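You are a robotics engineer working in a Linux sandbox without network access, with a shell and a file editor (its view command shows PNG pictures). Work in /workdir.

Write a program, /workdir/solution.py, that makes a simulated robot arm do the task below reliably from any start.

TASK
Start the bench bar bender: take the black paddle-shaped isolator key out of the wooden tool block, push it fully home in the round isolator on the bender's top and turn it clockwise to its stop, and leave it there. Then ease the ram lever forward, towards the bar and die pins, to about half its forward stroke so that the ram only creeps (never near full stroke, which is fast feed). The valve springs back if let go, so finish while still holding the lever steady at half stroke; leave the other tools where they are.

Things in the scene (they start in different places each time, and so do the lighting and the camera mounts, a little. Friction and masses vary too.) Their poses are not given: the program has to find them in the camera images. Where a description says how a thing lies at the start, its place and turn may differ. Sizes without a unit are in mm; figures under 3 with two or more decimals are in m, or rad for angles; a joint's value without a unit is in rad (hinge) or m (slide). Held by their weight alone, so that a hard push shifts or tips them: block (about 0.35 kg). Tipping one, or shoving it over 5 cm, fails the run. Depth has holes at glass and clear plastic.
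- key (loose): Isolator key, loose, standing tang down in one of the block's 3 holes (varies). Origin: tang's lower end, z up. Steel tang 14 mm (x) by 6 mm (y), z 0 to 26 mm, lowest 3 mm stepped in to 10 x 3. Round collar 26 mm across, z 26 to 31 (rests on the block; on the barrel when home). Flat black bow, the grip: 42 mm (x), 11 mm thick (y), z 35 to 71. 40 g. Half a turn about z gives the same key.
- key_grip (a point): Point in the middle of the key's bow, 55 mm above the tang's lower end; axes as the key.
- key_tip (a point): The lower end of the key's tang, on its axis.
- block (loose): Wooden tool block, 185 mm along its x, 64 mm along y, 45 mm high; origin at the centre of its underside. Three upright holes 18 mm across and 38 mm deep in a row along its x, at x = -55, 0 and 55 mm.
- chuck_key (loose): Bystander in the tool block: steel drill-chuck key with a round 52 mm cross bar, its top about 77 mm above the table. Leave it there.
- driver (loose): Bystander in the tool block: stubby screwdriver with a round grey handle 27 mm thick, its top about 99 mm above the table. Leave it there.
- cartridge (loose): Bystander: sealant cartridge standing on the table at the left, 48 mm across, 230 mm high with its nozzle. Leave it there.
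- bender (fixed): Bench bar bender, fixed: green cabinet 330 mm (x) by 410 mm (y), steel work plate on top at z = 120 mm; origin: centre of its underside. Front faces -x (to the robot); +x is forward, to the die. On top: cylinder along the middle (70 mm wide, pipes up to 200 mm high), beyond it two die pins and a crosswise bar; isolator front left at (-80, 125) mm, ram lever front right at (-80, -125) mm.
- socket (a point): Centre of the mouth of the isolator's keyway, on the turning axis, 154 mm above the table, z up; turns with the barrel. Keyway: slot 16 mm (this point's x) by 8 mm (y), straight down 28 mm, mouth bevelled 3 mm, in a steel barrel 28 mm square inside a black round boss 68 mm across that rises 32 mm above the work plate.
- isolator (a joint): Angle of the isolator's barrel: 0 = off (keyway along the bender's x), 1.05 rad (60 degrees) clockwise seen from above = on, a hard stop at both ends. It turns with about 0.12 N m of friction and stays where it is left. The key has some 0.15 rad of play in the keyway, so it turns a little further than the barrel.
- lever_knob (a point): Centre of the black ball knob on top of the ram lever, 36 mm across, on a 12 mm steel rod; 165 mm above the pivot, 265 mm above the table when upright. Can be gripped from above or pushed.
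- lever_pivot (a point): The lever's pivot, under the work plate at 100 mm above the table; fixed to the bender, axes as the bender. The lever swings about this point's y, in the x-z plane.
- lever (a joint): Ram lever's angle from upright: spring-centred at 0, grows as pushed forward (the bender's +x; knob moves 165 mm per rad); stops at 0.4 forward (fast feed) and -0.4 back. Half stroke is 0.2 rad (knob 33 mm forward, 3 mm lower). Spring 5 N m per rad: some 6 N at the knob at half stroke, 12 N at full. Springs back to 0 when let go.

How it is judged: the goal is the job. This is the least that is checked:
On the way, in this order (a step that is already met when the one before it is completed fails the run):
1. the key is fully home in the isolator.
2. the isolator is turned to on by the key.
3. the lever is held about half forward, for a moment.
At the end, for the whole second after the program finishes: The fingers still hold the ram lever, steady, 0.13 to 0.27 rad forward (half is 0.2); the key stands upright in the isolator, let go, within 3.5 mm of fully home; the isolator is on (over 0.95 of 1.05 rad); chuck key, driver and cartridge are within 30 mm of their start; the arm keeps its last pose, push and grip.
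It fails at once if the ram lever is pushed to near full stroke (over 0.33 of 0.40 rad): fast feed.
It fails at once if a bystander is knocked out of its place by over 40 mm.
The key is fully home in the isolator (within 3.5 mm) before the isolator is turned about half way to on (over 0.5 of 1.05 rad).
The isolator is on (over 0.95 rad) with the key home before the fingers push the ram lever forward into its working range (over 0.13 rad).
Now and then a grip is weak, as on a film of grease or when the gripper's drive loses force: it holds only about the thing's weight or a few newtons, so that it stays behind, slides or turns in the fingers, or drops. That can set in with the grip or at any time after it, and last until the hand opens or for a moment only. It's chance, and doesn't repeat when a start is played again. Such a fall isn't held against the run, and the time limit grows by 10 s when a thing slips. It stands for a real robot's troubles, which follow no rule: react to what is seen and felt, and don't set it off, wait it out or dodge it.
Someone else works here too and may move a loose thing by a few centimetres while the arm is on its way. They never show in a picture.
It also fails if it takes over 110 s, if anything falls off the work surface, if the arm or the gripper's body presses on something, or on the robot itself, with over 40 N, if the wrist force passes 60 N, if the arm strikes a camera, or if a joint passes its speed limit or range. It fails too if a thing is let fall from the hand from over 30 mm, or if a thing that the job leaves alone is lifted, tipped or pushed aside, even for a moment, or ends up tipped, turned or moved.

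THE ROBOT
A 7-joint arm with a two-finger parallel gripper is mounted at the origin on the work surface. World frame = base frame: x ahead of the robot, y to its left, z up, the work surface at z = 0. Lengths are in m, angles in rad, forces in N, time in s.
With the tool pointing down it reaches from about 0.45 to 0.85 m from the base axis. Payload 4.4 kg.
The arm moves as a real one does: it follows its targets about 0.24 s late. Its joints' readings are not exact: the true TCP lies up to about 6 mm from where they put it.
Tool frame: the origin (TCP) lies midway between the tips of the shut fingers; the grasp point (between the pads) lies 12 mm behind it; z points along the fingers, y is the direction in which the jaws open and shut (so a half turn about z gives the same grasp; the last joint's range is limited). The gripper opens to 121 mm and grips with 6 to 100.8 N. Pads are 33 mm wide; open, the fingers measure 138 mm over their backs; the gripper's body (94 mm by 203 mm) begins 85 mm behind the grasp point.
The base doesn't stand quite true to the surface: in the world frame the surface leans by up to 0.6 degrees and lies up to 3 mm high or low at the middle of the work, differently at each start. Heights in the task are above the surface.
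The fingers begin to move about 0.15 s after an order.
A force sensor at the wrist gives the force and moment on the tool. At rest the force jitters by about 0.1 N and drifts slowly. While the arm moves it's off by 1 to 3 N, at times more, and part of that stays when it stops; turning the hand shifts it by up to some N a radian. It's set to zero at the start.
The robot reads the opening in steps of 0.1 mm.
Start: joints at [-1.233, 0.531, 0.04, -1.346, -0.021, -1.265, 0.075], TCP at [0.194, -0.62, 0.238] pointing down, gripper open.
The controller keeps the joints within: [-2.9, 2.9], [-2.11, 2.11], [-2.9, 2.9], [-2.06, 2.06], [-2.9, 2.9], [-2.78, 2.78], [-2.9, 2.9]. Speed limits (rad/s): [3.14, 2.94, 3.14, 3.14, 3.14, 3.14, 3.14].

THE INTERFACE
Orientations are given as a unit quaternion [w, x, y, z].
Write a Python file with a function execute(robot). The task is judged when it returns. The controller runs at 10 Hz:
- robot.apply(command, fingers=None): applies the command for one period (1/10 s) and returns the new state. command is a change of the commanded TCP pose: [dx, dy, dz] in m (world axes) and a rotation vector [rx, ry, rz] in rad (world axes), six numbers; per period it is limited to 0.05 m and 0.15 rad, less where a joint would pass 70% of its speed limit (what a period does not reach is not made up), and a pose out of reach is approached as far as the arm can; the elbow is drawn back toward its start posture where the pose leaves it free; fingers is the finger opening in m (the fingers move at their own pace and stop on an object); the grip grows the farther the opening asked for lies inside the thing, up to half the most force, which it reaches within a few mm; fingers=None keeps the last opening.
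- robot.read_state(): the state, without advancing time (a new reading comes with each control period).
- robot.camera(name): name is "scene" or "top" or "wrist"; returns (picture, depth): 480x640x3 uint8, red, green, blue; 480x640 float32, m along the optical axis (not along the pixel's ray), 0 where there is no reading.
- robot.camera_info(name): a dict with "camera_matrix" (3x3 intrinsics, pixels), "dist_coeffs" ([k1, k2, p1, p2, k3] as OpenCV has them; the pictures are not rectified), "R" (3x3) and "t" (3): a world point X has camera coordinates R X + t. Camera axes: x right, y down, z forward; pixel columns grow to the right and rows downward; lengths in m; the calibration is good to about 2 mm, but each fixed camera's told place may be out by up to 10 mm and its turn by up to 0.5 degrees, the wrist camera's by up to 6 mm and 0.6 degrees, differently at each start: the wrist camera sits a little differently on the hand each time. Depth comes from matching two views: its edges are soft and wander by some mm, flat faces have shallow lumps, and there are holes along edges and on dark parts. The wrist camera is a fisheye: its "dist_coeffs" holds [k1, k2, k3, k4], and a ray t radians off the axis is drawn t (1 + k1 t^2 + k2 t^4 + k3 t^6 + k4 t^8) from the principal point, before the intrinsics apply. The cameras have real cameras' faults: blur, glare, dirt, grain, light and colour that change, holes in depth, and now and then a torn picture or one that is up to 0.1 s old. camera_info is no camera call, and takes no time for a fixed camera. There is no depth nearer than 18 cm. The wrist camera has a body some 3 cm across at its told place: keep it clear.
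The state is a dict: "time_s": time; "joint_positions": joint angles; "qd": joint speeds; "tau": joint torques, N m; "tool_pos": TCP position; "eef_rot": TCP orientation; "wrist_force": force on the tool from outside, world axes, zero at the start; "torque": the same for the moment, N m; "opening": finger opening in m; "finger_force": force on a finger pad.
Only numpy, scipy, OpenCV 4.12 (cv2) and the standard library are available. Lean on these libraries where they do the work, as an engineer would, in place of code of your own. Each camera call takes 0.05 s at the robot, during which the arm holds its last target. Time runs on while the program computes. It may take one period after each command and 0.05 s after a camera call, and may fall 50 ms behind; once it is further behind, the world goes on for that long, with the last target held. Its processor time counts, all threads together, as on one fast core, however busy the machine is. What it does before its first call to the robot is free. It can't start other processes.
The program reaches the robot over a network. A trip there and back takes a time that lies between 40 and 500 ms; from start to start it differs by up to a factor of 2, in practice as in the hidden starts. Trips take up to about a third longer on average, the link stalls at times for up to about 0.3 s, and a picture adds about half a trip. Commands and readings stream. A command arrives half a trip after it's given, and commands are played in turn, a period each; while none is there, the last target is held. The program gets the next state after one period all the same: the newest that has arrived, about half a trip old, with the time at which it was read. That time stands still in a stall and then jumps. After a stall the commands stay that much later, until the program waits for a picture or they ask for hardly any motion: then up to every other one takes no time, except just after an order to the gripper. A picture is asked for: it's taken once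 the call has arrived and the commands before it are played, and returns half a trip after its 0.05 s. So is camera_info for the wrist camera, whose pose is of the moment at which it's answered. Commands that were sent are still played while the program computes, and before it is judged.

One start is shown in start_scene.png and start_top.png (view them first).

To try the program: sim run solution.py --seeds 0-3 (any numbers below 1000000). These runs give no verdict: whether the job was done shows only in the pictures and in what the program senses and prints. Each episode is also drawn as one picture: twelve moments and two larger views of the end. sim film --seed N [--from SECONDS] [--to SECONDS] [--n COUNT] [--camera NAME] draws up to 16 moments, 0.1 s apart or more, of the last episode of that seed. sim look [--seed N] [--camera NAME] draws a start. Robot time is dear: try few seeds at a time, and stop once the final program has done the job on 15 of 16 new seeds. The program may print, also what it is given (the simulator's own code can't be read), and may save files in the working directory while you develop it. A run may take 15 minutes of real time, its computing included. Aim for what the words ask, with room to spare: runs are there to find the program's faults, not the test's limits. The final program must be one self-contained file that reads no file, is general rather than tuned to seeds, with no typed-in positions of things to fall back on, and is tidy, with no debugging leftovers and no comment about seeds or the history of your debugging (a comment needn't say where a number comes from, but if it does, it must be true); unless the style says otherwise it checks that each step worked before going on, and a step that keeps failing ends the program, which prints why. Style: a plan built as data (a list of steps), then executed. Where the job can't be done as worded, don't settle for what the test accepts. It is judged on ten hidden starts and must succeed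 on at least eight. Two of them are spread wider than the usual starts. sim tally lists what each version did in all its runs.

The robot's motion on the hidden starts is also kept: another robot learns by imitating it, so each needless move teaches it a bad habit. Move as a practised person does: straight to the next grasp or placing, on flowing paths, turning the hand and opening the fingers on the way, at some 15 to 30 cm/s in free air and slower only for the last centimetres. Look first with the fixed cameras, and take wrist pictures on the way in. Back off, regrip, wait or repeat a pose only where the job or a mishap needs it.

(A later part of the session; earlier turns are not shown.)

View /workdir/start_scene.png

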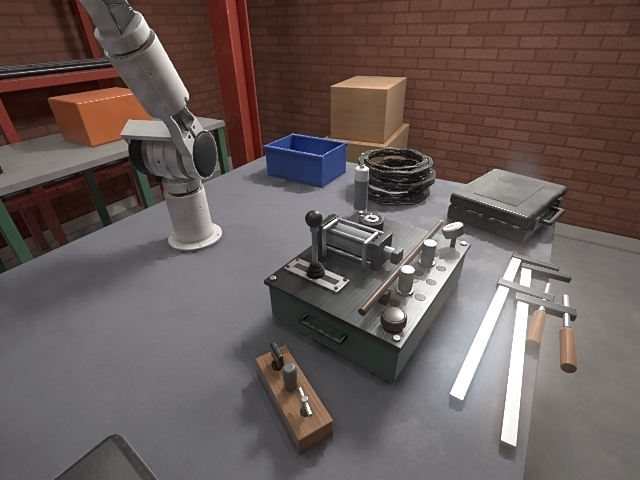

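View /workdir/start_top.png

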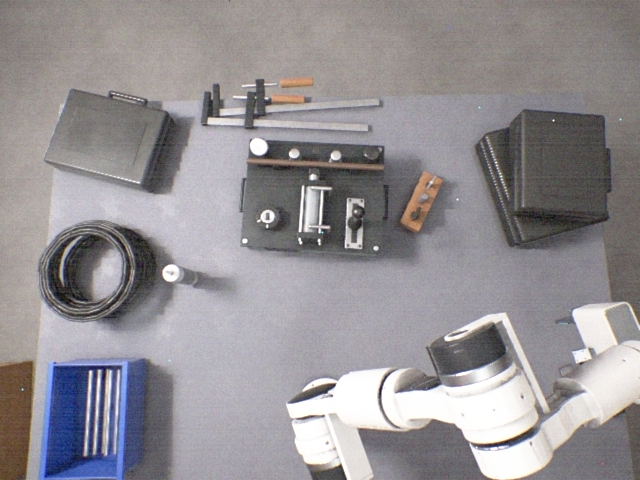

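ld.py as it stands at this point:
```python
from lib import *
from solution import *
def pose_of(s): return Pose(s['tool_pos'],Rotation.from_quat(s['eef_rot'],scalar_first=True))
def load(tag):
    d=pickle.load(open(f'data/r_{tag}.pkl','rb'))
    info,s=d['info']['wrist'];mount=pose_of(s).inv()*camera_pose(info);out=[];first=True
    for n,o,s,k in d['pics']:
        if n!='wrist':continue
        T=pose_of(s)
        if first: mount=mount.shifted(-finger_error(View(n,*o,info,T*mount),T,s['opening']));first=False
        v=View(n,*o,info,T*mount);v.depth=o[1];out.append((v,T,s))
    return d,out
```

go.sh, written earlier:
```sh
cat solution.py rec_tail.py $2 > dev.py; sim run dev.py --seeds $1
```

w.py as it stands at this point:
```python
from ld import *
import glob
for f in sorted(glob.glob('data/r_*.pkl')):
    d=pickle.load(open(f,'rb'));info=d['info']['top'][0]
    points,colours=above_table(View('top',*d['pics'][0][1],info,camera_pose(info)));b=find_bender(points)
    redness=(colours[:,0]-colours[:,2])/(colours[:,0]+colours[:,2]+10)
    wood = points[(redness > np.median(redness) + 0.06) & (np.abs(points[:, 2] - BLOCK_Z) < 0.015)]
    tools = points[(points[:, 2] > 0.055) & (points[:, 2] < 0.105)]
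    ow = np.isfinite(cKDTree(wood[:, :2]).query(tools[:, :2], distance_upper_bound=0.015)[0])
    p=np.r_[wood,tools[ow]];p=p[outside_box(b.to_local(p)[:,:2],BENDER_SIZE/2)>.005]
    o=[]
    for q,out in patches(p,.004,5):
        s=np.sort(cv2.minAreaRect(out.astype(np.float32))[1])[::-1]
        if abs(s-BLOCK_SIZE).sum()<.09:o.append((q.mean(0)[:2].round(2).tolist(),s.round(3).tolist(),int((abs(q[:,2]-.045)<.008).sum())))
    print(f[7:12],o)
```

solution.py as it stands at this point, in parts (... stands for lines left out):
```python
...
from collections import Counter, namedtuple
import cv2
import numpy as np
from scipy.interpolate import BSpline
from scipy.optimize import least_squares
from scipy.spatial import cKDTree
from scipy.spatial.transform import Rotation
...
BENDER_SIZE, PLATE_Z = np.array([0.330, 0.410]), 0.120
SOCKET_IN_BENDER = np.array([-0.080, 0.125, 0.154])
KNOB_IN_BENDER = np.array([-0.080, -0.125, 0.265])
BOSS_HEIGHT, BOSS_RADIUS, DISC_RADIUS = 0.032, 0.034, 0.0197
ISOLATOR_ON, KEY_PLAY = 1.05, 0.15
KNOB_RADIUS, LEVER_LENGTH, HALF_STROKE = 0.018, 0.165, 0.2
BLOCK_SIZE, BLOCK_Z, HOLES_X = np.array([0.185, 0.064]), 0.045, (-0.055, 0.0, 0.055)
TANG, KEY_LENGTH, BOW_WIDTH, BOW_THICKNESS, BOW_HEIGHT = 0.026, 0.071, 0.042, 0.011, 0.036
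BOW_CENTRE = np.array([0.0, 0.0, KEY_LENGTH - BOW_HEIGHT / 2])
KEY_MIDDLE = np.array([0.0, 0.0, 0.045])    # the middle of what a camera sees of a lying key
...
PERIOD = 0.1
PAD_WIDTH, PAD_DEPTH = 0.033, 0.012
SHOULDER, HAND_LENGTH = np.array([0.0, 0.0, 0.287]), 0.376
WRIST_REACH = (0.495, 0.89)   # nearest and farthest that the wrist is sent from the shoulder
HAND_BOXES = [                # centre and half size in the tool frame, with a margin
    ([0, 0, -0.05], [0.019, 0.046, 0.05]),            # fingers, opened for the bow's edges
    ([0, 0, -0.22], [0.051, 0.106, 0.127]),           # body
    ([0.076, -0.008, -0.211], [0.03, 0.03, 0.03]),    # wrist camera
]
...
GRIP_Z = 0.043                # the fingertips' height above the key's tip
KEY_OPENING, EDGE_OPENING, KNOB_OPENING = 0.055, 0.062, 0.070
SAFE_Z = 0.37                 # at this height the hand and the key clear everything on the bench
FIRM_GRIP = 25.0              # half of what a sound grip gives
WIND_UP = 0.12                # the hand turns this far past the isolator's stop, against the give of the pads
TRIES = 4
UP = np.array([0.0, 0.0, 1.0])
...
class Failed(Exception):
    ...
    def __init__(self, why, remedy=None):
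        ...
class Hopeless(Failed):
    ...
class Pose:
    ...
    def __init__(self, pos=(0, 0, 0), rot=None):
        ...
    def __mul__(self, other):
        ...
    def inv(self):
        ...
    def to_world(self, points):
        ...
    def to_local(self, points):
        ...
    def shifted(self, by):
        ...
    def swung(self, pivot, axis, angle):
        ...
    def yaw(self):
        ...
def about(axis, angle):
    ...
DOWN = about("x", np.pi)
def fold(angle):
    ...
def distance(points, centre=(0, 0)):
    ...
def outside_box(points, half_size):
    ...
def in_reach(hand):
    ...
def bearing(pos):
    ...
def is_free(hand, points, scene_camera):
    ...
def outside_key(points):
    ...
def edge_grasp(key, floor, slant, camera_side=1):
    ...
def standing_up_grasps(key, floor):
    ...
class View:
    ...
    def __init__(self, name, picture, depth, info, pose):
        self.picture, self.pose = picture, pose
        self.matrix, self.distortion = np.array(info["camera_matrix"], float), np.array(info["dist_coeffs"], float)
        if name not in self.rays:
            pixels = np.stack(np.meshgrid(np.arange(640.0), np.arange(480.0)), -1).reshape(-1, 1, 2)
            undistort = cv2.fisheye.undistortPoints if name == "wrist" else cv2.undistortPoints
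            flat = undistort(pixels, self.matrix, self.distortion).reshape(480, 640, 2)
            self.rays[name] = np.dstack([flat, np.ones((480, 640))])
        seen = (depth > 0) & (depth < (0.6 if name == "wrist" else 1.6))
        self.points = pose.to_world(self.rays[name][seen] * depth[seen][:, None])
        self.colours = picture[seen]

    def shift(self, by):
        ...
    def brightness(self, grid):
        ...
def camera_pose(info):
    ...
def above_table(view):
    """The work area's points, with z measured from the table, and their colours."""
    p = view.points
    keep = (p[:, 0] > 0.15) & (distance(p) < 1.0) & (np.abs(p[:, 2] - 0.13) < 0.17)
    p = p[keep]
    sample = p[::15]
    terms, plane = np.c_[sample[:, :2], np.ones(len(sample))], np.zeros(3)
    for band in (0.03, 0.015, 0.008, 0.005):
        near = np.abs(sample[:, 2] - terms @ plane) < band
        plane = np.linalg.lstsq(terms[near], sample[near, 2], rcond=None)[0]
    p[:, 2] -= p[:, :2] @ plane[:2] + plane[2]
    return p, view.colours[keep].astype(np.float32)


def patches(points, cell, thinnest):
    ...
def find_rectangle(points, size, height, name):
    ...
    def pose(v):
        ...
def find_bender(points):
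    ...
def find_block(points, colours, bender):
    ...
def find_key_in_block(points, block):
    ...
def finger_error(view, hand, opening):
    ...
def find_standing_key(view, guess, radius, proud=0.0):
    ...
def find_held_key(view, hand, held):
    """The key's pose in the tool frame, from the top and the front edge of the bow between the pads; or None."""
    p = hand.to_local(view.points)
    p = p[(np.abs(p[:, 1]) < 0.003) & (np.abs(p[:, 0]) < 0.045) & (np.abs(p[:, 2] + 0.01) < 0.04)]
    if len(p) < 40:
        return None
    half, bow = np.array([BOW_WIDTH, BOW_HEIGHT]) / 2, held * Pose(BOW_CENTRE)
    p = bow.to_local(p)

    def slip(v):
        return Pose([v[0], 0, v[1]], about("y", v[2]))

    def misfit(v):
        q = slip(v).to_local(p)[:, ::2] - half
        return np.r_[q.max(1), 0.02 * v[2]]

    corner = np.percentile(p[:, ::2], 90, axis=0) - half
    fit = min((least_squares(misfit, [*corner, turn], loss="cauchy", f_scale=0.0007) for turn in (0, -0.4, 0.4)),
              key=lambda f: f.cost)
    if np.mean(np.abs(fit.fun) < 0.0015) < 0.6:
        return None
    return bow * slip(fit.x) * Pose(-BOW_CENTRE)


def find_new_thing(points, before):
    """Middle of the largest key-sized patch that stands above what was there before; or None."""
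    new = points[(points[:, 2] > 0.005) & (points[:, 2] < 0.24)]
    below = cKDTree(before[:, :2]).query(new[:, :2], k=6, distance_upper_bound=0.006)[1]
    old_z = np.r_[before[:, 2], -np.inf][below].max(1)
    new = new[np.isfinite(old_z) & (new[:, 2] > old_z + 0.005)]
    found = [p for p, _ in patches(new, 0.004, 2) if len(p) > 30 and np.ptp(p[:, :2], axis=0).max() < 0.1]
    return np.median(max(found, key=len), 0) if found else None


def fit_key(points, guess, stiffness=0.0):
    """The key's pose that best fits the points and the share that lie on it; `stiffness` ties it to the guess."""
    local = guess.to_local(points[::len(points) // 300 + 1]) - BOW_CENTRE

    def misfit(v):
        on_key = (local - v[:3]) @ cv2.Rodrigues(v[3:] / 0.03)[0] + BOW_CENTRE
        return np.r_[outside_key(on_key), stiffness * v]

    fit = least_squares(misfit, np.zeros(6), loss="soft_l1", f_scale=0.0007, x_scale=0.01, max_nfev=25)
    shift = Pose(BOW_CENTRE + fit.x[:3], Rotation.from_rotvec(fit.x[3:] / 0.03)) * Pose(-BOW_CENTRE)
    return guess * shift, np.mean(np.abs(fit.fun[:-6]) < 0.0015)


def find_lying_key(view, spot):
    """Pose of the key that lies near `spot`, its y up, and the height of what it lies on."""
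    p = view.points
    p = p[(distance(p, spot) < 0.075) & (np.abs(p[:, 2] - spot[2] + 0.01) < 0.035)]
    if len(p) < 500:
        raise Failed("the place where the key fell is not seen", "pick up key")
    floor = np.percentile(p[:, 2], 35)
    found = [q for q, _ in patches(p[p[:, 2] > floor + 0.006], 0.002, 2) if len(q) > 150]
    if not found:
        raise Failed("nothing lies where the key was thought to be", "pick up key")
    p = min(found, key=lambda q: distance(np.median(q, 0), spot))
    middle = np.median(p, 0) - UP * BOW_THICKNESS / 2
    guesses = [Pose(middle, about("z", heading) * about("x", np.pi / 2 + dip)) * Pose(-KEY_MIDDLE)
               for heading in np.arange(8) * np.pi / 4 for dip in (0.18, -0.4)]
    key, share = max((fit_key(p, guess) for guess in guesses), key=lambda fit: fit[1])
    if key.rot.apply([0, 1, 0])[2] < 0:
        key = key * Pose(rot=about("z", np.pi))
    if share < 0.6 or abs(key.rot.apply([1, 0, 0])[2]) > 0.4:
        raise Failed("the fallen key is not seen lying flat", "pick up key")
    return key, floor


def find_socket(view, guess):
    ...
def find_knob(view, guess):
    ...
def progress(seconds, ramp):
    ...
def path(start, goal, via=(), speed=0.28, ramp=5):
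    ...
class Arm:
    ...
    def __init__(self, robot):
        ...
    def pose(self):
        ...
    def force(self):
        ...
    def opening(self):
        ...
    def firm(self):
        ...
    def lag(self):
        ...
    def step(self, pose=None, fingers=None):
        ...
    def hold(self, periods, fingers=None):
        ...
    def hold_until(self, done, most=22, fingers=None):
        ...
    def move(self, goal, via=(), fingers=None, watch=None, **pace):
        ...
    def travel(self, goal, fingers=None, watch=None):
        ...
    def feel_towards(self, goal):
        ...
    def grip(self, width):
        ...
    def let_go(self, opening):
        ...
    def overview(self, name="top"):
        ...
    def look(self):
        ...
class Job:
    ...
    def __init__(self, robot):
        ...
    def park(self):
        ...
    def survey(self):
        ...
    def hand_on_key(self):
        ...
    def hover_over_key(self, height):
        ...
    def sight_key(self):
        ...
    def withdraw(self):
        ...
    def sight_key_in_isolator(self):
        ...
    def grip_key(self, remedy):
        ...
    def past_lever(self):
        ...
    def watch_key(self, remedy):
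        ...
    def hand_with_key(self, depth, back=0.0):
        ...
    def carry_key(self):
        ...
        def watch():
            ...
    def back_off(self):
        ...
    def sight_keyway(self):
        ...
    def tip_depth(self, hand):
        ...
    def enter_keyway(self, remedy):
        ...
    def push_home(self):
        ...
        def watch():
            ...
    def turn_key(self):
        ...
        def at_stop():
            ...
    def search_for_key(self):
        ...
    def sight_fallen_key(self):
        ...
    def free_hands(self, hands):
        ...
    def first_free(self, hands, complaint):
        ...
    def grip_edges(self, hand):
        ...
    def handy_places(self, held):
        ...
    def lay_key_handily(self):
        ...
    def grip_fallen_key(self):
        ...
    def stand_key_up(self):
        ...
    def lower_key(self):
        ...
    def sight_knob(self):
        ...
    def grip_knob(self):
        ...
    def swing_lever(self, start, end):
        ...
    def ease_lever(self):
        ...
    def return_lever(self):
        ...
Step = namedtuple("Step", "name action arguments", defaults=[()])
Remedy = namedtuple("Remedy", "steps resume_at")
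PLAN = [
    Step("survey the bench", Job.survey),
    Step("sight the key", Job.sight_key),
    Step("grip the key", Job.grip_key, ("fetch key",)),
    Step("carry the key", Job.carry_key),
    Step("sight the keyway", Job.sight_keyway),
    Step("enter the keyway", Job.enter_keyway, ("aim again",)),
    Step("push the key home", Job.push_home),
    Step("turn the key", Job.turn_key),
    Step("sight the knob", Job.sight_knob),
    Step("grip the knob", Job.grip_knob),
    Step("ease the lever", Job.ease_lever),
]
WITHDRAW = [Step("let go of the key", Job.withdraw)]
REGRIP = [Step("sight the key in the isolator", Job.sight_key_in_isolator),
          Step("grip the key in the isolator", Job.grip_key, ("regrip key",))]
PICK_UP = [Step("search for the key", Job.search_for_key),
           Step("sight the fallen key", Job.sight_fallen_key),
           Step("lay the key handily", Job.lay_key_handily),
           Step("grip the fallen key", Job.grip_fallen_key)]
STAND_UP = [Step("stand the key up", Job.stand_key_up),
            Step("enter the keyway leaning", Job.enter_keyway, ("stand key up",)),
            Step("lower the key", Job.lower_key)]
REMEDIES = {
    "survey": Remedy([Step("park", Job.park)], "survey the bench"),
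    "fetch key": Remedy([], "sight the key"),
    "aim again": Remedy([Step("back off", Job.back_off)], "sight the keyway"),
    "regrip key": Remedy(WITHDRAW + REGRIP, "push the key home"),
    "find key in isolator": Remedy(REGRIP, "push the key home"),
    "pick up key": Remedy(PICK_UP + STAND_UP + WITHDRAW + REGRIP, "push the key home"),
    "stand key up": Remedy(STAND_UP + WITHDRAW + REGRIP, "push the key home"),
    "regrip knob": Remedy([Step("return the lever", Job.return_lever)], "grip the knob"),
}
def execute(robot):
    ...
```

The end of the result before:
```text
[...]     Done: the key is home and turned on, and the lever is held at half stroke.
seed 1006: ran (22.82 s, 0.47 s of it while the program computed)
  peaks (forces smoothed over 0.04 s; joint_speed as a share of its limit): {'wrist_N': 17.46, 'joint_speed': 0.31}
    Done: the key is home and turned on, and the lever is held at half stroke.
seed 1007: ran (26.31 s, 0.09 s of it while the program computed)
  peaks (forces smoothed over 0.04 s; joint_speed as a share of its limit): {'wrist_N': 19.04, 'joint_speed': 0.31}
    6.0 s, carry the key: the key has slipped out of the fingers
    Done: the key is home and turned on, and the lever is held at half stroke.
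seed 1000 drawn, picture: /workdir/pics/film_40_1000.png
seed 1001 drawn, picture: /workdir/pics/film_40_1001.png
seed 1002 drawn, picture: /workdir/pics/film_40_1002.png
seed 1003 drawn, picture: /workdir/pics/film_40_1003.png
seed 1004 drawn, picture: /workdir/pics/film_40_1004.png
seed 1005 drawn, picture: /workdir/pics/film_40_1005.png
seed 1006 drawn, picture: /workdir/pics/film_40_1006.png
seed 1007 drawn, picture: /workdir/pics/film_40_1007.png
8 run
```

```bash
cd /workdir; cat > w.py <<'E'
from ld import *
import resource,time
d=pickle.load(open('data/r_161fc.pkl','rb'));info=d['info']['top'][0]
def T(n,f):
    a=resource.getrusage(0);o=f();b=resource.getrusage(0);print(n,'user %.2f sys %.2f faults %d'%(b.ru_utime-a.ru_utime,b.ru_stime-a.ru_stime,b.ru_minflt-a.ru_minflt));return o
v=T('view',lambda:View('top',*d['pics'][0][1],info,camera_pose(info)))
p,c=T('table',lambda:above_table(v));b=T('bender',lambda:find_bender(p));T('block',lambda:find_block(p,c,b))
info=d['info']['wrist'][0]
T('wview',lambda:View('wrist',*d['pics'][1][1],info,camera_pose(info)));T('wview',lambda:View('wrist',*d['pics'][1][1],info,camera_pose(info)))
E
for i in 1 2; do python3 w.py; echo; sleep 3; done; OMP_NUM_THREADS=1 python3 w.py
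python3 - <<'E'
import cv2,numpy as np
t=[cv2.imread(f'pics/film_40_{s}.png')[675:] for s in range(1000,1008)]
t=[np.hstack([cv2.resize(i[130:330,200:400],(400,400)),cv2.resize(i[110:310,750:1070],(640,400))]) for i in t]
cv2.imwrite('a.png',np.vstack([np.hstack(t[i:i+2]) for i in range(0,8,2)]))
E
```

View /workdir/a.png

```text
view user 0.06 sys 0.99 faults 6054
table user 0.09 sys 0.00 faults 1596
bender user 0.09 sys 0.00 faults 100
block user 0.05 sys 0.00 faults 20
wview user 0.15 sys 0.01 faults 3927
wview user 0.06 sys 0.00 faults 3004

view user 0.14 sys 1.15 faults 6050
table user 0.08 sys 0.00 faults 1597
bender user 0.06 sys 0.00 faults 101
block user 0.05 sys 0.00 faults 21
wview user 0.16 sys 0.00 faults 3928
wview user 0.04 sys 0.01 faults 3003

view user 0.03 sys 0.81 faults 5694
table user 0.02 sys 0.00 faults 1596
bender user 0.02 sys 0.00 faults 101
block user 0.01 sys 0.00 faults 21
wview user 0.04 sys 0.00 faults 3887
wview user 0.01 sys 0.00 faults 3003
```

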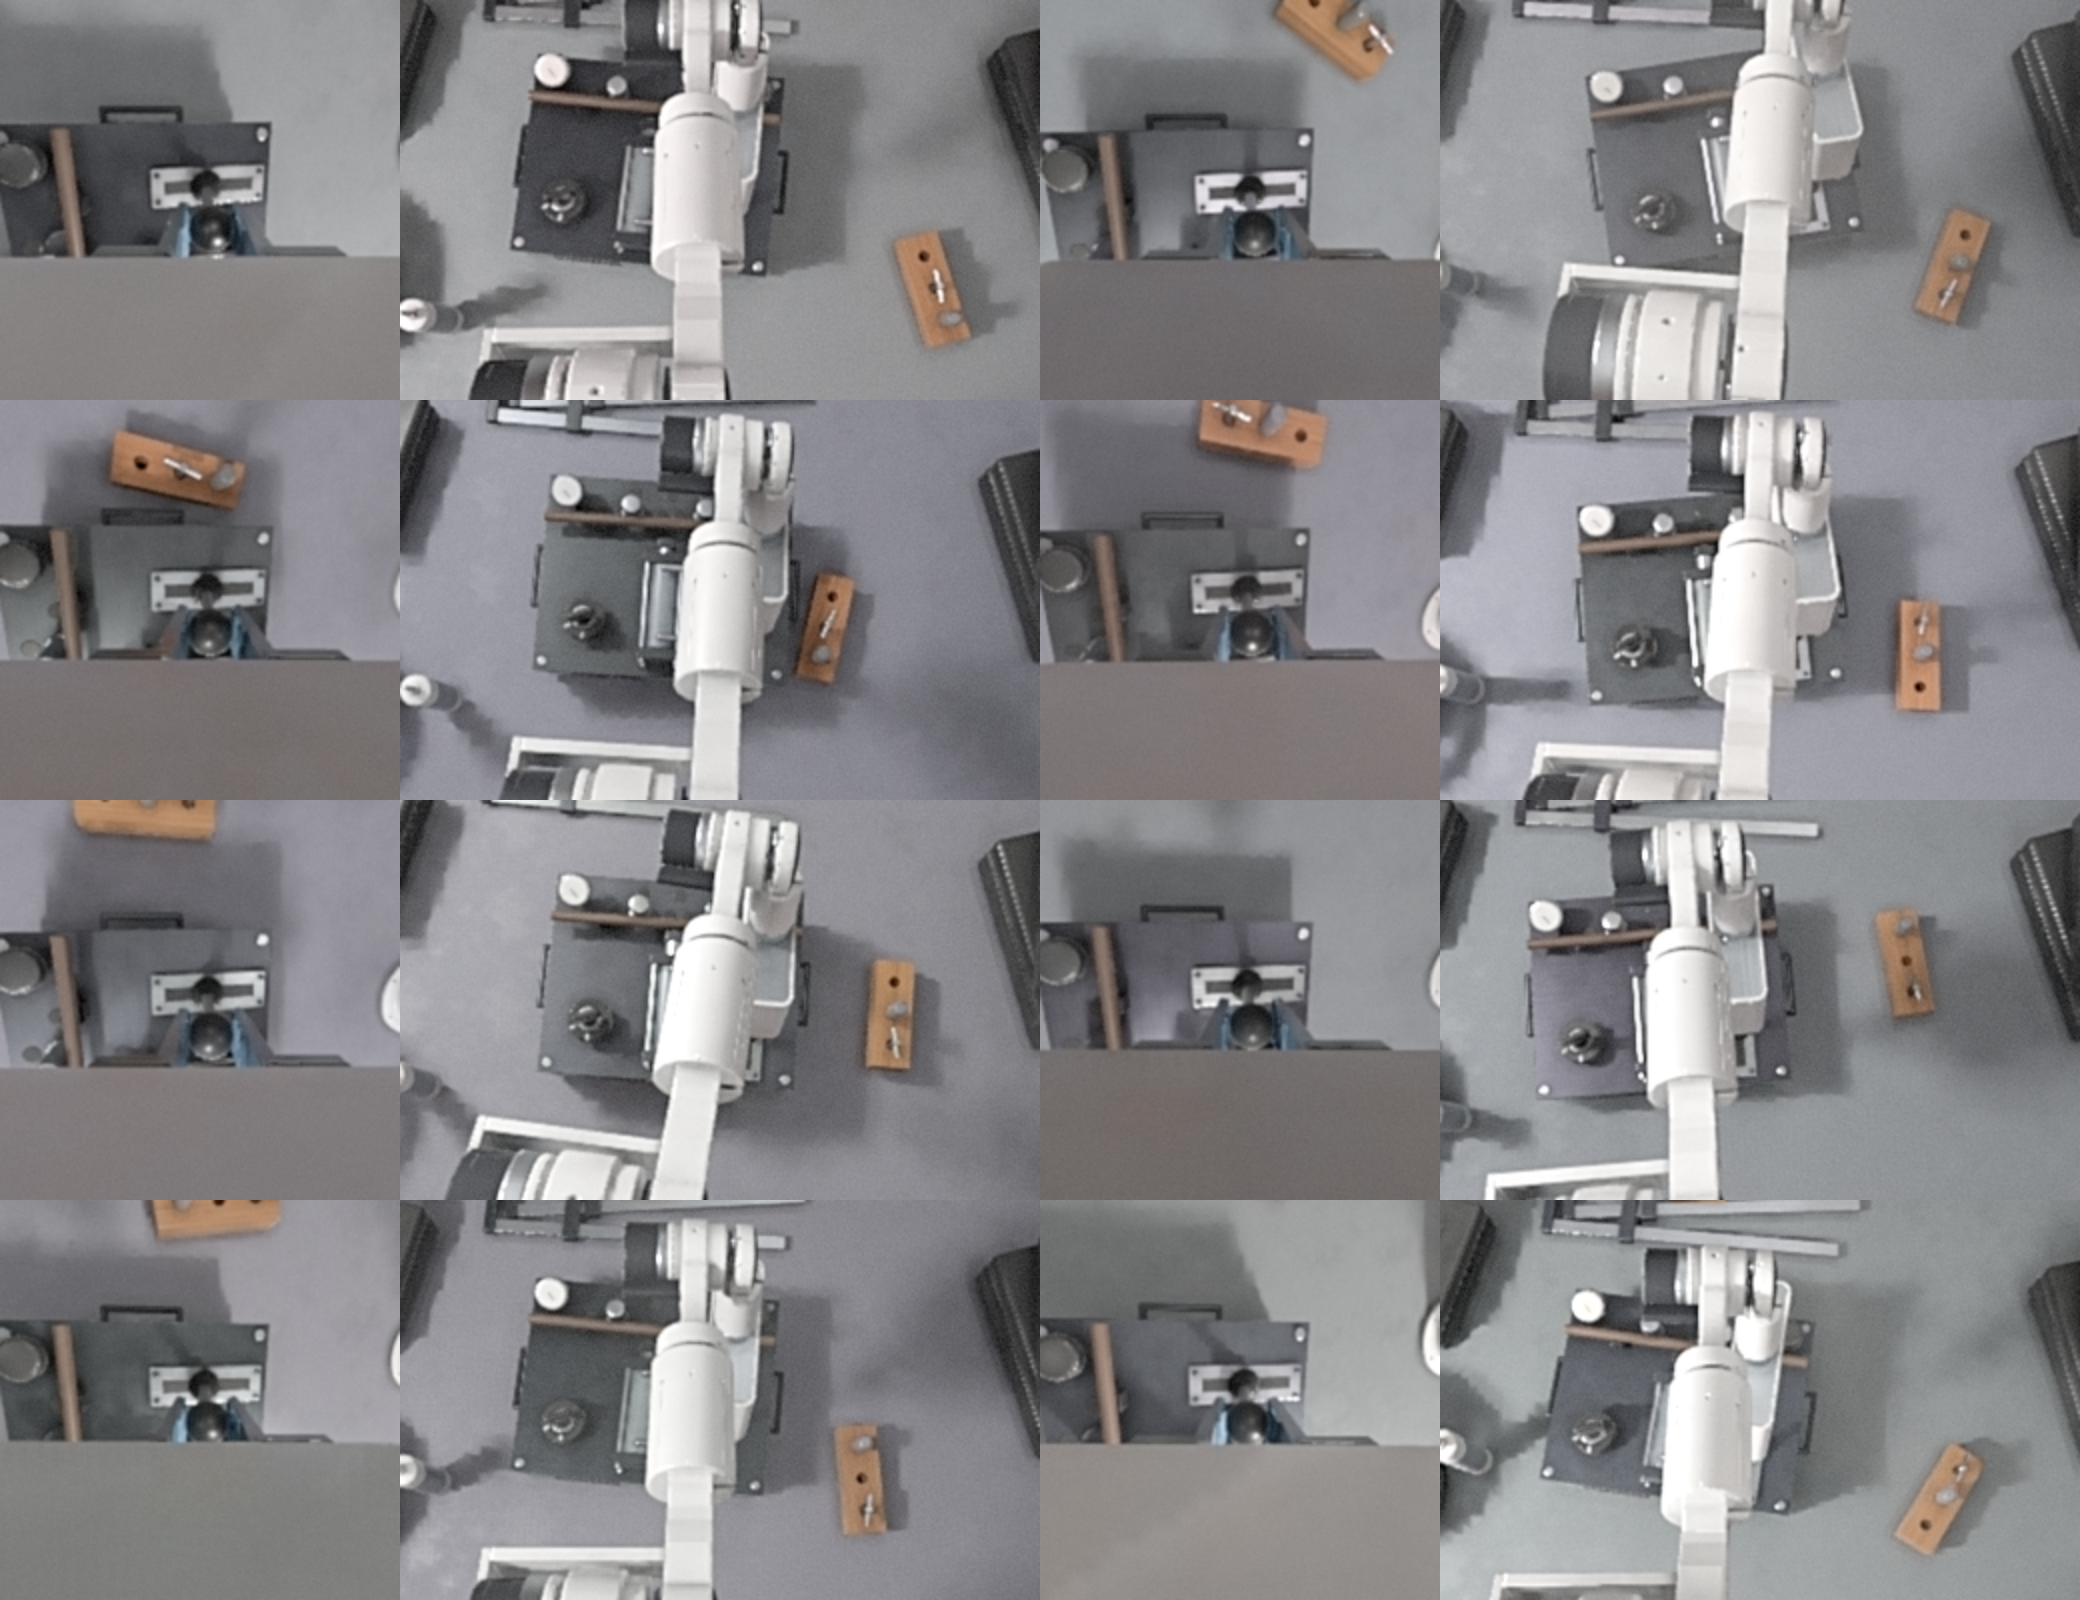

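```bash
cd /workdir; cp solution.py v3.py; python3 - <<'E'
s=open('solution.py').read()
a=s.index("            pixels = np.stack(np.meshgrid");b=s.index("        self.colours = picture[seen]")
s=s[:a]+'''            pixels = np.dstack(np.meshgrid(np.arange(640, dtype=np.float32), np.arange(480, dtype=np.float32)))
            undistort = cv2.fisheye.undistortPoints if name == "wrist" else cv2.undistortPoints
            flat = undistort(pixels.reshape(-1, 1, 2), self.matrix, self.distortion).reshape(480, 640, 2)
            self.rays[name] = np.dstack([flat, np.ones((480, 640), np.float32)])
        seen = (depth > 0) & (depth < 1.6)
        if name == "wrist":    # only the middle of the fisheye's wide view is needed
            seen[:, :150] = seen[:, -150:] = False
        local = self.rays[name][seen] * depth[seen][:, None]
        self.points = local @ pose.rot.as_matrix().T.astype(np.float32) + pose.pos.astype(np.float32)
'''+s[b:]
s=s.replace("    p = p[keep]\n","    p = p[keep].astype(float)\n")
s=s.replace("    p = view.points\n    p = p[(distance(p, guess) < 0.04) & (np.abs(p[:, 2] - guess[2] - 0.01) < 0.018)]","    p = view.points.astype(float)\n    p = p[(distance(p, guess) < 0.04) & (np.abs(p[:, 2] - guess[2] - 0.01) < 0.018)]")
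open('solution.py','w').write(s)
E
for i in 1 2; do python3 w.py; echo; sleep 3; done
cat > cmp.py <<'E'
import pickle,glob,numpy as np,solution as A,v3 as B
def run(M,d):
    P=lambda s:M.Pose(s['tool_pos'],M.Rotation.from_quat(s['eef_rot'],scalar_first=True))
    info=d['info']['top'][0];p,c=M.above_table(M.View('top',*d['pics'][0][1],info,M.camera_pose(info)));b=M.find_bender(p);k=M.find_key_in_block(p,M.find_block(p,c,b))
    info,s=d['info']['wrist'];m=P(s).inv()*M.camera_pose(info);W=[(M.View('wrist',*o,info,P(s)*m),P(s),s) for n,o,s,_ in d['pics'] if n=='wrist']
    e=M.finger_error(W[0][0],W[0][1],W[0][2]['opening'])
    return np.r_[k.pos,e,M.find_standing_key(W[0][0],k,.07).pos,M.find_socket(W[1][0],b*M.Pose(M.SOCKET_IN_BENDER)).pos,M.find_held_key(W[1][0],W[1][1],M.Pose([0,0,.043],M.DOWN).inv()).pos,M.find_knob(W[2][0],b.to_world(M.KNOB_IN_BENDER))]
for t in '161fc fa3df 1ad26 47567 a0abf 3c8ec 2b614 4b591'.split():
    d=pickle.load(open(f'data/r_{t}.pkl','rb'));print(t,np.abs(run(A,d)-run(B,d)).max())
from ld import *
d,W=load('03f65');k,f=find_lying_key(W[1][0],np.array([0.398,-0.262,0.003]));print(k.pos,f)
d,W=load('1d124');print(find_standing_key(W[1][0],Pose([.527,-.356,.019],about('z',-.2)),.13).pos)
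E
python3 cmp.py
```

```text
view user 0.08 sys 0.06 faults 6690
table user 0.07 sys 0.00 faults 2195
bender user 0.12 sys 0.00 faults 1584
block user 0.05 sys 0.00 faults 20
wview user 0.13 sys 0.00 faults 1363
wview user 0.02 sys 0.01 faults 663

view user 0.09 sys 0.02 faults 6692
table user 0.09 sys 0.00 faults 2196
bender user 0.08 sys 0.01 faults 1588
block user 0.05 sys 0.00 faults 21
wview user 0.16 sys 0.00 faults 1364
wview user 0.03 sys 0.00 faults 663

161fc 7.503411136866589e-08
fa3df 1.5937334674198667e-08
1ad26 3.1219150653516436e-08
47567 4.530029740212882e-08
a0abf 0.15763980891040072
3c8ec 4.1780773285537975e-08
2b614 4.325971142415952e-08
Traceback (most recent call last):
  File "/workdir/cmp.py", line 9, in <module>
    d=pickle.load(open(f'data/r_{t}.pkl','rb'));print(t,np.abs(run(A,d)-run(B,d)).max())
                                                               ~~~^^^^^
  File "/workdir/cmp.py", line 7, in run
    return np.r_[k.pos,e,M.find_standing_key(W[0][0],k,.07).pos,M.find_socket(W[1][0],b*M.Pose(M.SOCKET_IN_BENDER)).pos,M.find_held_key(W[1][0],W[1][1],M.Pose([0,0,.043],M.DOWN).inv()).pos,M.find_knob(W[2][0],b.to_world(M.KNOB_IN_BENDER))]
                                                                                                                        ^^^^^^^^^^^^^^^^^^^^^^^^^^^^^^^^^^^^^^^^^^^^^^^^^^^^^^^^^^^^^^^^^^^^
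AttributeError: 'NoneType' object has no attribute 'pos'
```

```bash
cd /workdir; sed -i '/^for t in/,$d' cmp.py; cat >> cmp.py <<'E'
np.set_printoptions(precision=4,suppress=True,linewidth=170)
d=pickle.load(open('data/r_a0abf.pkl','rb'));print(run(A,d));print(run(B,d))
from ld import *
import glob
for f in sorted(glob.glob('data/r_*.pkl')):
    d,W=load(f[7:12])
    for v,T,s in W[1:]:
        if abs(s['opening']-.0108)<.001 and s['finger_force']>20 and T.pos[2]>.19:
            p=T.to_local(v.points);n=((abs(p[:,1])<.003)&(abs(p[:,0])<.045)&(abs(p[:,2]+.01)<.04)).sum()
            h=find_held_key(v,T,Pose([0,0,.043],DOWN).inv());print(f[7:12],n,h and h.pos)
d,W=load('03f65');k,f=find_lying_key(W[1][0],np.array([0.398,-0.262,0.003]));print(k.pos,f)
d,W=load('1d124');print(find_standing_key(W[1][0],Pose([.527,-.356,.019],about('z',-.2)),.13).pos)
E
python3 cmp.py
```

```text
[ 0.5901 -0.2825  0.019   0.0034 -0.0053 -0.002   0.6013 -0.2843  0.0124  0.5115  0.2018  0.152  -0.0023  0.     -0.126   0.5149 -0.0601  0.2618]
[ 0.5901 -0.2825  0.019   0.0034 -0.0053 -0.002   0.6013 -0.2843  0.0124  0.5115  0.2018  0.152  -0.0011 -0.      0.0317  0.5149 -0.0601  0.2618]
110a5 303 [-0.0007 -0.      0.0425]
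161fc 194 [-0.0011 -0.      0.0456]
1ad26 257 [-0.0028 -0.      0.0423]
1d124 303 [ 0.0008 -0.      0.042 ]
1d124 230 [-0.0007 -0.      0.042 ]
2b614 290 [-0.0019 -0.      0.0416]
2d6c0 340 [-0.0014 -0.      0.042 ]
3c8ec 330 [-0.0019 -0.      0.0418]
47567 261 [-0.0016 -0.      0.0419]
4b591 107 [-0.0021 -0.      0.0426]
4be28 256 [-0.0016 -0.      0.0423]
66adc 304 [-0.0027 -0.      0.0427]
6cbef 330 [-0.0007 -0.      0.042 ]
8afc0 268 [-0.0019 -0.      0.0426]
9b3ef 273 [-0.0013 -0.      0.0423]
a0abf 291 [-0.0023 -0.      0.0422]
a5980 254 [-0.0011 -0.      0.0428]
fa3df 305 [-0.001  -0.      0.0422]
ff617 206 [ 0.0055 -0.      0.0424]
[ 0.3896 -0.2947  0.0064] -0.011316186
[ 0.5391 -0.3012  0.0156]
```

```bash
cd /workdir; python3 - <<'E'
s=open('solution.py').read()
a=s.index("    def misfit(v):\n        q = slip");b=s.index("    return bow * slip(fit.x)")
s=s[:a]+'''    def misfit(v):
        return outside_box(slip(v).to_local(p)[:, ::2], half)

    corner = np.percentile(p[:, ::2], 90, axis=0) - half
    fit = min((least_squares(misfit, [*corner, turn], loss="cauchy", f_scale=0.0007) for turn in (0, -0.4, 0.4)),
              key=lambda f: f.cost)
    on_bow = slip(fit.x).to_local(p)[np.abs(fit.fun) < 0.0015, ::2] - half
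    on_top, on_front = np.sum((on_bow < -0.005) & (on_bow[:, ::-1] > -0.002), axis=0)
    if len(on_bow) < 0.6 * len(p) or min(on_top, on_front) < 8 or abs(fit.x[2]) > 0.7:
        return None
'''+s[b:]
open('solution.py','w').write(s)
E
cat > w.py <<'E'
from ld import *
import glob,copy
rng=np.random.default_rng(0);err=[];none=0
for f in sorted(glob.glob('data/r_*.pkl')):
    d,W=load(f[7:12])
    for v,T,s in W[1:]:
        if abs(s['opening']-.0108)<.001 and s['finger_force']>20 and T.pos[2]>.19:
            H=Pose([0,0,.043],DOWN).inv();h=find_held_key(v,T,H);print(f[7:12],h and h.pos,h and (H.inv()*h).rot.as_rotvec()[1].round(3))
            if h is None: continue
            p=T.to_local(v.points)
            for i in range(8):   # knock random holes into the bow's depth
                c=np.array([rng.uniform(0,.022),0,rng.uniform(-.03,0)]);u=copy.copy(v);u.points=v.points[np.linalg.norm(p-c,axis=1)>rng.uniform(.008,.022)]
                g=find_held_key(u,T,H)
                if g is None:none+=1
                else:err.append(np.linalg.norm(g.pos-h.pos))
print(none,len(err),np.percentile(err,[50,90,100]))
E
OMP_NUM_THREADS=1 python3 w.py
```

```text
110a5 [-0.0006 -0.      0.0425] -0.007
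161fc [-0.0007 -0.      0.0457] -0.017
1ad26 [-0.0028 -0.      0.0423] 0.005
1d124 [ 0.001  -0.      0.0421] -0.029
1d124 [-0.0006 -0.      0.0421] -0.002
2b614 [-0.0018 -0.      0.0417] -0.005
2d6c0 [-0.0013 -0.      0.0421] 0.002
3c8ec [-0.0018 -0.      0.0418] 0.012
47567 [-0.0015 -0.      0.0419] 0.003
4b591 None None
4be28 [-0.0016 -0.      0.0423] 0.01
66adc [-0.0026 -0.      0.0427] 0.001
6cbef [-0.0004 -0.      0.0421] -0.013
8afc0 [-0.0017 -0.      0.0426] -0.002
9b3ef [-0.0012 -0.      0.0423] 0.006
a0abf [-0.0022 -0.      0.0422] -0.0
a5980 [-0.0009 -0.      0.0428] -0.015
fa3df [-0.0007 -0.      0.0423] 0.005
ff617 None None
59 77 [0.0004 0.0019 0.0035]
```

```bash
cd /workdir; python3 - <<'E'
s=open('solution.py').read()
a=s.index("    if len(on_bow) < 0.6");b=s.index("\n\n\ndef find_new_thing")
s=s[:a]+'''    if len(on_bow) > 0.6 * len(p) and min(on_top, on_front) >= 8 and abs(fit.x[2]) < 0.7:
        return bow * slip(fit.x) * Pose(-BOW_CENTRE)
    # One face alone cannot fix the pose, but it can confirm the one expected.
    return held if np.mean(np.abs(misfit(np.zeros(3))) < 0.0025) > 0.7 else None'''+s[b:]
open('solution.py','w').write(s)
E
cat > w.py <<'E'
from ld import *
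for t in('4b591','ff617'):
    d,W=load(t);info=d['info']['top'][0]
    p,c=above_table(View('top',*d['pics'][0][1],info,camera_pose(info)));k=find_standing_key(W[0][0],find_key_in_block(p,find_block(p,c,find_bender(p))),.07)
    s=next(s for c,f,s in d['log'] if s['finger_force']>25);H=pose_of(s).inv()*k
    v,T,s=W[1];h=find_held_key(v,T,H);print(H.pos,h and h.pos,h is H)
    q=T.to_local(v.points);q=H.to_local(q[(abs(q[:,1])<.003)&(abs(q[:,0])<.045)&(abs(q[:,2]+.01)<.04)]);print(np.percentile(q[:,::2],[0,10,50,90,100],axis=0).T)
E
python3 w.py; awk 'length>120' solution.py; grep -n "#D\|print" solution.py
```

```text
[-0.0013 -0.0002  0.0432] [-0.0013 -0.0002  0.0432] True
[[0.0133 0.0188 0.0214 0.0218 0.0222]
 [0.0166 0.0446 0.0579 0.0682 0.0722]]
[0.0063 0.0003 0.0428] [0.006  0.0003 0.0424] False
[[0.0061 0.0128 0.0208 0.0214 0.0219]
 [0.0116 0.0403 0.0557 0.0711 0.0727]]
960:            print(f"{job.arm.state['time_s']:.1f} s, {step.name}: {failure}")
962:                print(f"Giving up at '{step.name}': the job is not done.")
967:    print("Done: the key is home and turned on, and the lever is held at half stroke.")
```

```bash
cd /workdir; sim run solution.py --seeds 2000-2007 | grep -v -E "printed|drawn"
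```

```text
seed 2000: ran (24.16 s, 1.02 s of it while the program computed)
  peaks (forces smoothed over 0.04 s; joint_speed as a share of its limit): {'wrist_N': 16.77, 'joint_speed': 0.31}
    Done: the key is home and turned on, and the lever is held at half stroke.
seed 2001: ran (25.75 s, 1.75 s of it while the program computed)
  peaks (forces smoothed over 0.04 s; joint_speed as a share of its limit): {'wrist_N': 17.44, 'joint_speed': 0.32}
    Done: the key is home and turned on, and the lever is held at half stroke.
seed 2002: ran (22.72 s, 0.44 s of it while the program computed)
  peaks (forces smoothed over 0.04 s; joint_speed as a share of its limit): {'wrist_N': 16.71, 'joint_speed': 0.32}
    Done: the key is home and turned on, and the lever is held at half stroke.
seed 2003: ran (25.07 s, 1.12 s of it while the program computed)
  peaks (forces smoothed over 0.04 s; joint_speed as a share of its limit): {'wrist_N': 21.58, 'joint_speed': 0.32}
    Done: the key is home and turned on, and the lever is held at half stroke.
seed 2004: ran (23.25 s, 0.07 s of it while the program computed)
  peaks (forces smoothed over 0.04 s; joint_speed as a share of its limit): {'wrist_N': 18.3, 'joint_speed': 0.32}
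    Done: the key is home and turned on, and the lever is held at half stroke.
seed 2005: ran (23.26 s, 0.71 s of it while the program computed)
  peaks (forces smoothed over 0.04 s; joint_speed as a share of its limit): {'wrist_N': 17.83, 'joint_speed': 0.32}
    Done: the key is home and turned on, and the lever is held at half stroke.
seed 2006: ran (22.69 s, 0.92 s of it while the program computed)
  peaks (forces smoothed over 0.04 s; joint_speed as a share of its limit): {'wrist_N': 19.31, 'joint_speed': 0.32}
    Done: the key is home and turned on, and the lever is held at half stroke.
seed 2007: ran (22.33 s)
  peaks (forces smoothed over 0.04 s; joint_speed as a share of its limit): {'wrist_N': 17.66, 'joint_speed': 0.32}
    Done: the key is home and turned on, and the lever is held at half stroke.
8 run
```

```bash
cd /workdir; sim run solution.py --seeds 2008-2015 | grep -v -E "printed|drawn"; sim tally | tail -3
python3 - <<'E'
import cv2,numpy as np,glob
t=[cv2.imread(glob.glob(f'pics/film_*_{s}.png')[0])[675:] for s in range(2000,2016)]
t=[np.hstack([cv2.resize(i[170:290,240:360],(240,240)),cv2.resize(i[130:300,770:1060],(410,240))]) for i in t]
t+=[np.zeros_like(t[0])]*2
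cv2.imwrite('a.png',np.vstack([np.hstack(t[i:i+3]) for i in range(0,18,3)]))
E
```

View /workdir/a.png

```text
seed 2008: ran (25.02 s, 0.52 s of it while the program computed)
  peaks (forces smoothed over 0.04 s; joint_speed as a share of its limit): {'wrist_N': 14.85, 'joint_speed': 0.32}
    Done: the key is home and turned on, and the lever is held at half stroke.
seed 2009: ran (23.92 s, 1.27 s of it while the program computed)
  peaks (forces smoothed over 0.04 s; joint_speed as a share of its limit): {'wrist_N': 22.58, 'joint_speed': 0.32}
    Done: the key is home and turned on, and the lever is held at half stroke.
seed 2010: ran (23.82 s, 0.17 s of it while the program computed)
  peaks (forces smoothed over 0.04 s; joint_speed as a share of its limit): {'wrist_N': 19.53, 'joint_speed': 0.31}
    Done: the key is home and turned on, and the lever is held at half stroke.
seed 2011: ran (24.57 s, 1.39 s of it while the program computed)
  peaks (forces smoothed over 0.04 s; joint_speed as a share of its limit): {'wrist_N': 18.57, 'joint_speed': 0.32}
    Done: the key is home and turned on, and the lever is held at half stroke.
seed 2012: ran (22.2 s, 0.16 s of it while the program computed)
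  peaks (forces smoothed over 0.04 s; joint_speed as a share of its limit): {'wrist_N': 19.59, 'joint_speed': 0.31}
    Done: the key is home and turned on, and the lever is held at half stroke.
seed 2013: ran (23.8 s, 0.38 s of it while the program computed)
  peaks (forces smoothed over 0.04 s; joint_speed as a share of its limit): {'wrist_N': 19.99, 'joint_speed': 0.32}
    Done: the key is home and turned on, and the lever is held at half stroke.
seed 2014: ran (23.6 s, 0.17 s of it while the program computed)
  peaks (forces smoothed over 0.04 s; joint_speed as a share of its limit): {'wrist_N': 15.68, 'joint_speed': 0.32}
    Done: the key is home and turned on, and the lever is held at half stroke.
seed 2015: ran (22.65 s)
  peaks (forces smoothed over 0.04 s; joint_speed as a share of its limit): {'wrist_N': 17.17, 'joint_speed': 0.32}
    Done: the key is home and turned on, and the lever is held at half stroke.
8 run
version 13, dev.py: 1 runs, on seeds 40; peak wrist force 29 N, highest fall 0 mm, largest shift of a thing to be left alone 0 mm
version 14, solution.py: 8 runs, on seeds 1000-1007; peak wrist force 21 N, highest fall 0 mm, largest shift of a thing to be left alone 0 mm
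version 15, solution.py as it stands: 16 runs, on seeds 2000-2015; peak wrist force 23 N, highest fall 0 mm, largest shift of a thing to be left alone 0 mm
```

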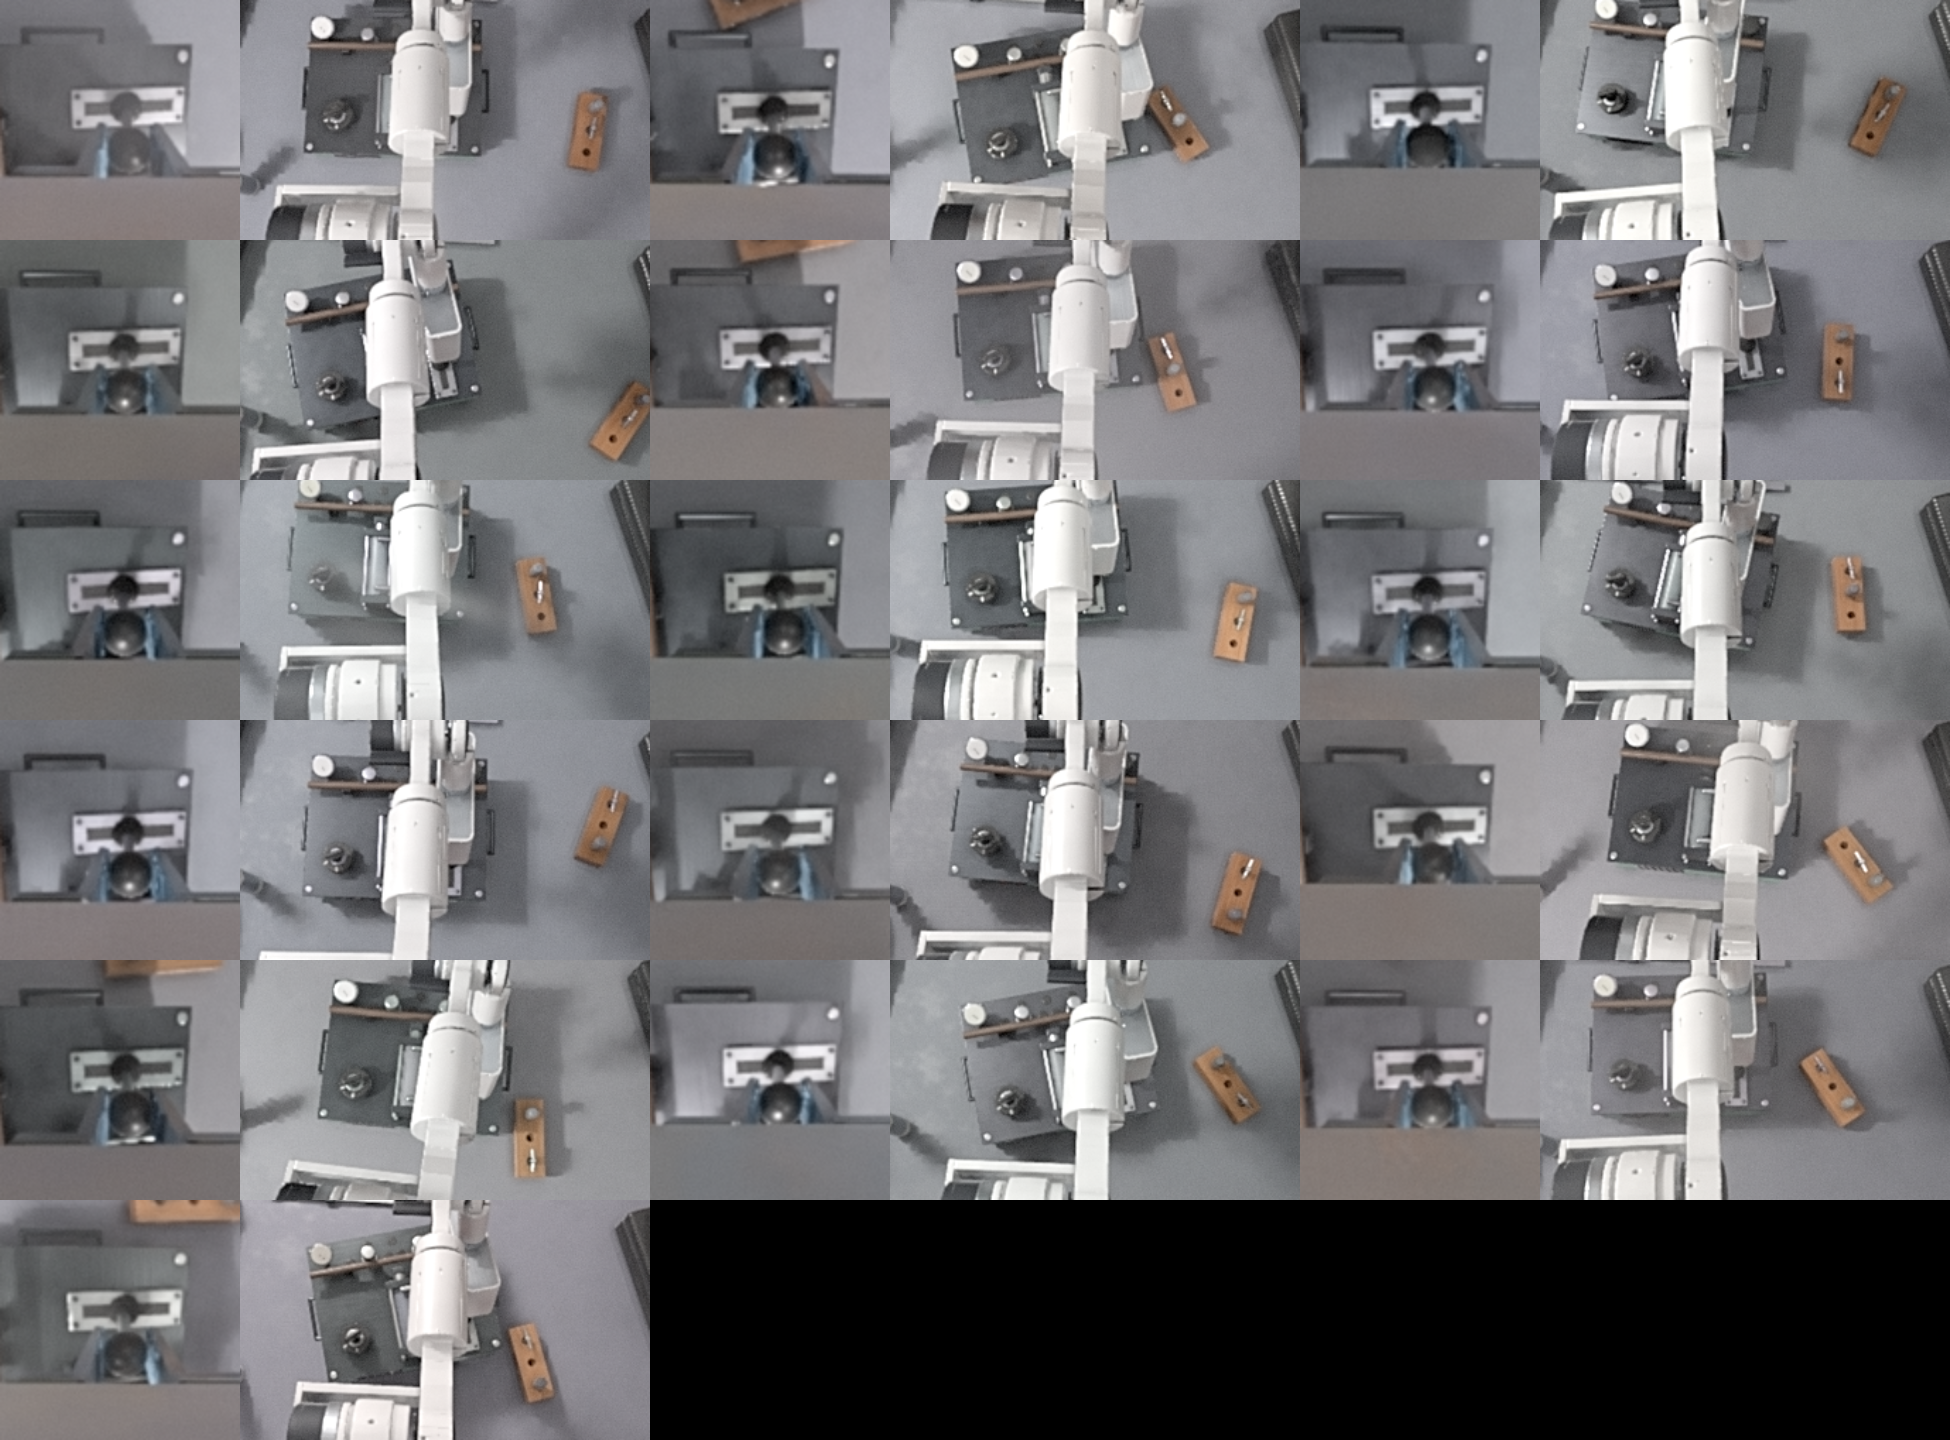

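```bash
cd /workdir; cat > w.py <<'E'
from ld import *
d,W=load('03f65');g=pickle.load(open('data/g2.pkl','rb'))
tops=iter([o for n,o,s,k in d['pics'] if n=='top']);views=iter([w for w in W if w is not W[0]])
class Fake:
    def __init__(s): s.st=dict(d['info']['top'][1]);s.w=BOW_WIDTH
    def read_state(s): return s.st
    def camera_info(s,n): return d['info']['top'][0] if n=='top' else g['scene'][1]
    def camera(s,n): return next(tops)
    def apply(s,c,fingers=None):
        assert np.linalg.norm(c[:3])<.05 and np.linalg.norm(c[3:])<.15
        s.st=dict(s.st,tool_pos=s.st['tool_pos']+c[:3],eef_rot=(Rotation.from_rotvec(c[3:])*pose_of(s.st).rot).as_quat(scalar_first=True))
        if fingers is not None: s.st.update(opening=max(fingers,s.w),finger_force=50.*(fingers<s.w))
        return s.st
j=Job(Fake());j.survey();j.table_z=-.0126;j.spot=np.array([.39,-.33,.25]);j.arm.look=lambda:next(views)[0]
for st in PICK_UP+STAND_UP+WITHDRAW:
    st.action(j,*st.arguments);print(st.name,j.arm.target.pos,j.key.pos)
E
python3 w.py; mkdir -p dev && mv v.py w.py v1.py v2.py v3.py cmp.py h?.py hook_drop.py rec_tail.py dev.py debug_version.py ex*.py coarse.py grab.py lib.py ld.py tr.py go.sh a.png b.png dev/; sim tally | tail -1; ls
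```

```text
search for the key [ 0.1938 -0.6202  0.268 ] [ 0.3738 -0.417   0.019 ]
sight the fallen key [ 0.3731 -0.2454  0.0827] [ 0.3896 -0.2947  0.0064]
lay the key handily [ 0.5647 -0.2668  0.0776] [ 0.5758 -0.2375  0.0086]
grip the fallen key [ 0.5914 -0.2817  0.0029] [ 0.5758 -0.2375  0.0086]
stand the key up [0.4806 0.1692 0.2345] [ 0.5758 -0.2375  0.0086]
enter the keyway leaning [0.4806 0.1692 0.1915] [ 0.5758 -0.2375  0.0086]
lower the key [0.4806 0.1692 0.1815] [ 0.5758 -0.2375  0.0086]
let go of the key [0.4806 0.1692 0.2615] [0.4807 0.1737 0.1183]
version 15, solution.py as it stands: 16 runs, on seeds 2000-2015; peak wrist force 23 N, highest fall 0 mm, largest shift of a thing to be left alone 0 mm
data
dev
pics
solution.py
start_scene.png
start_top.png
```

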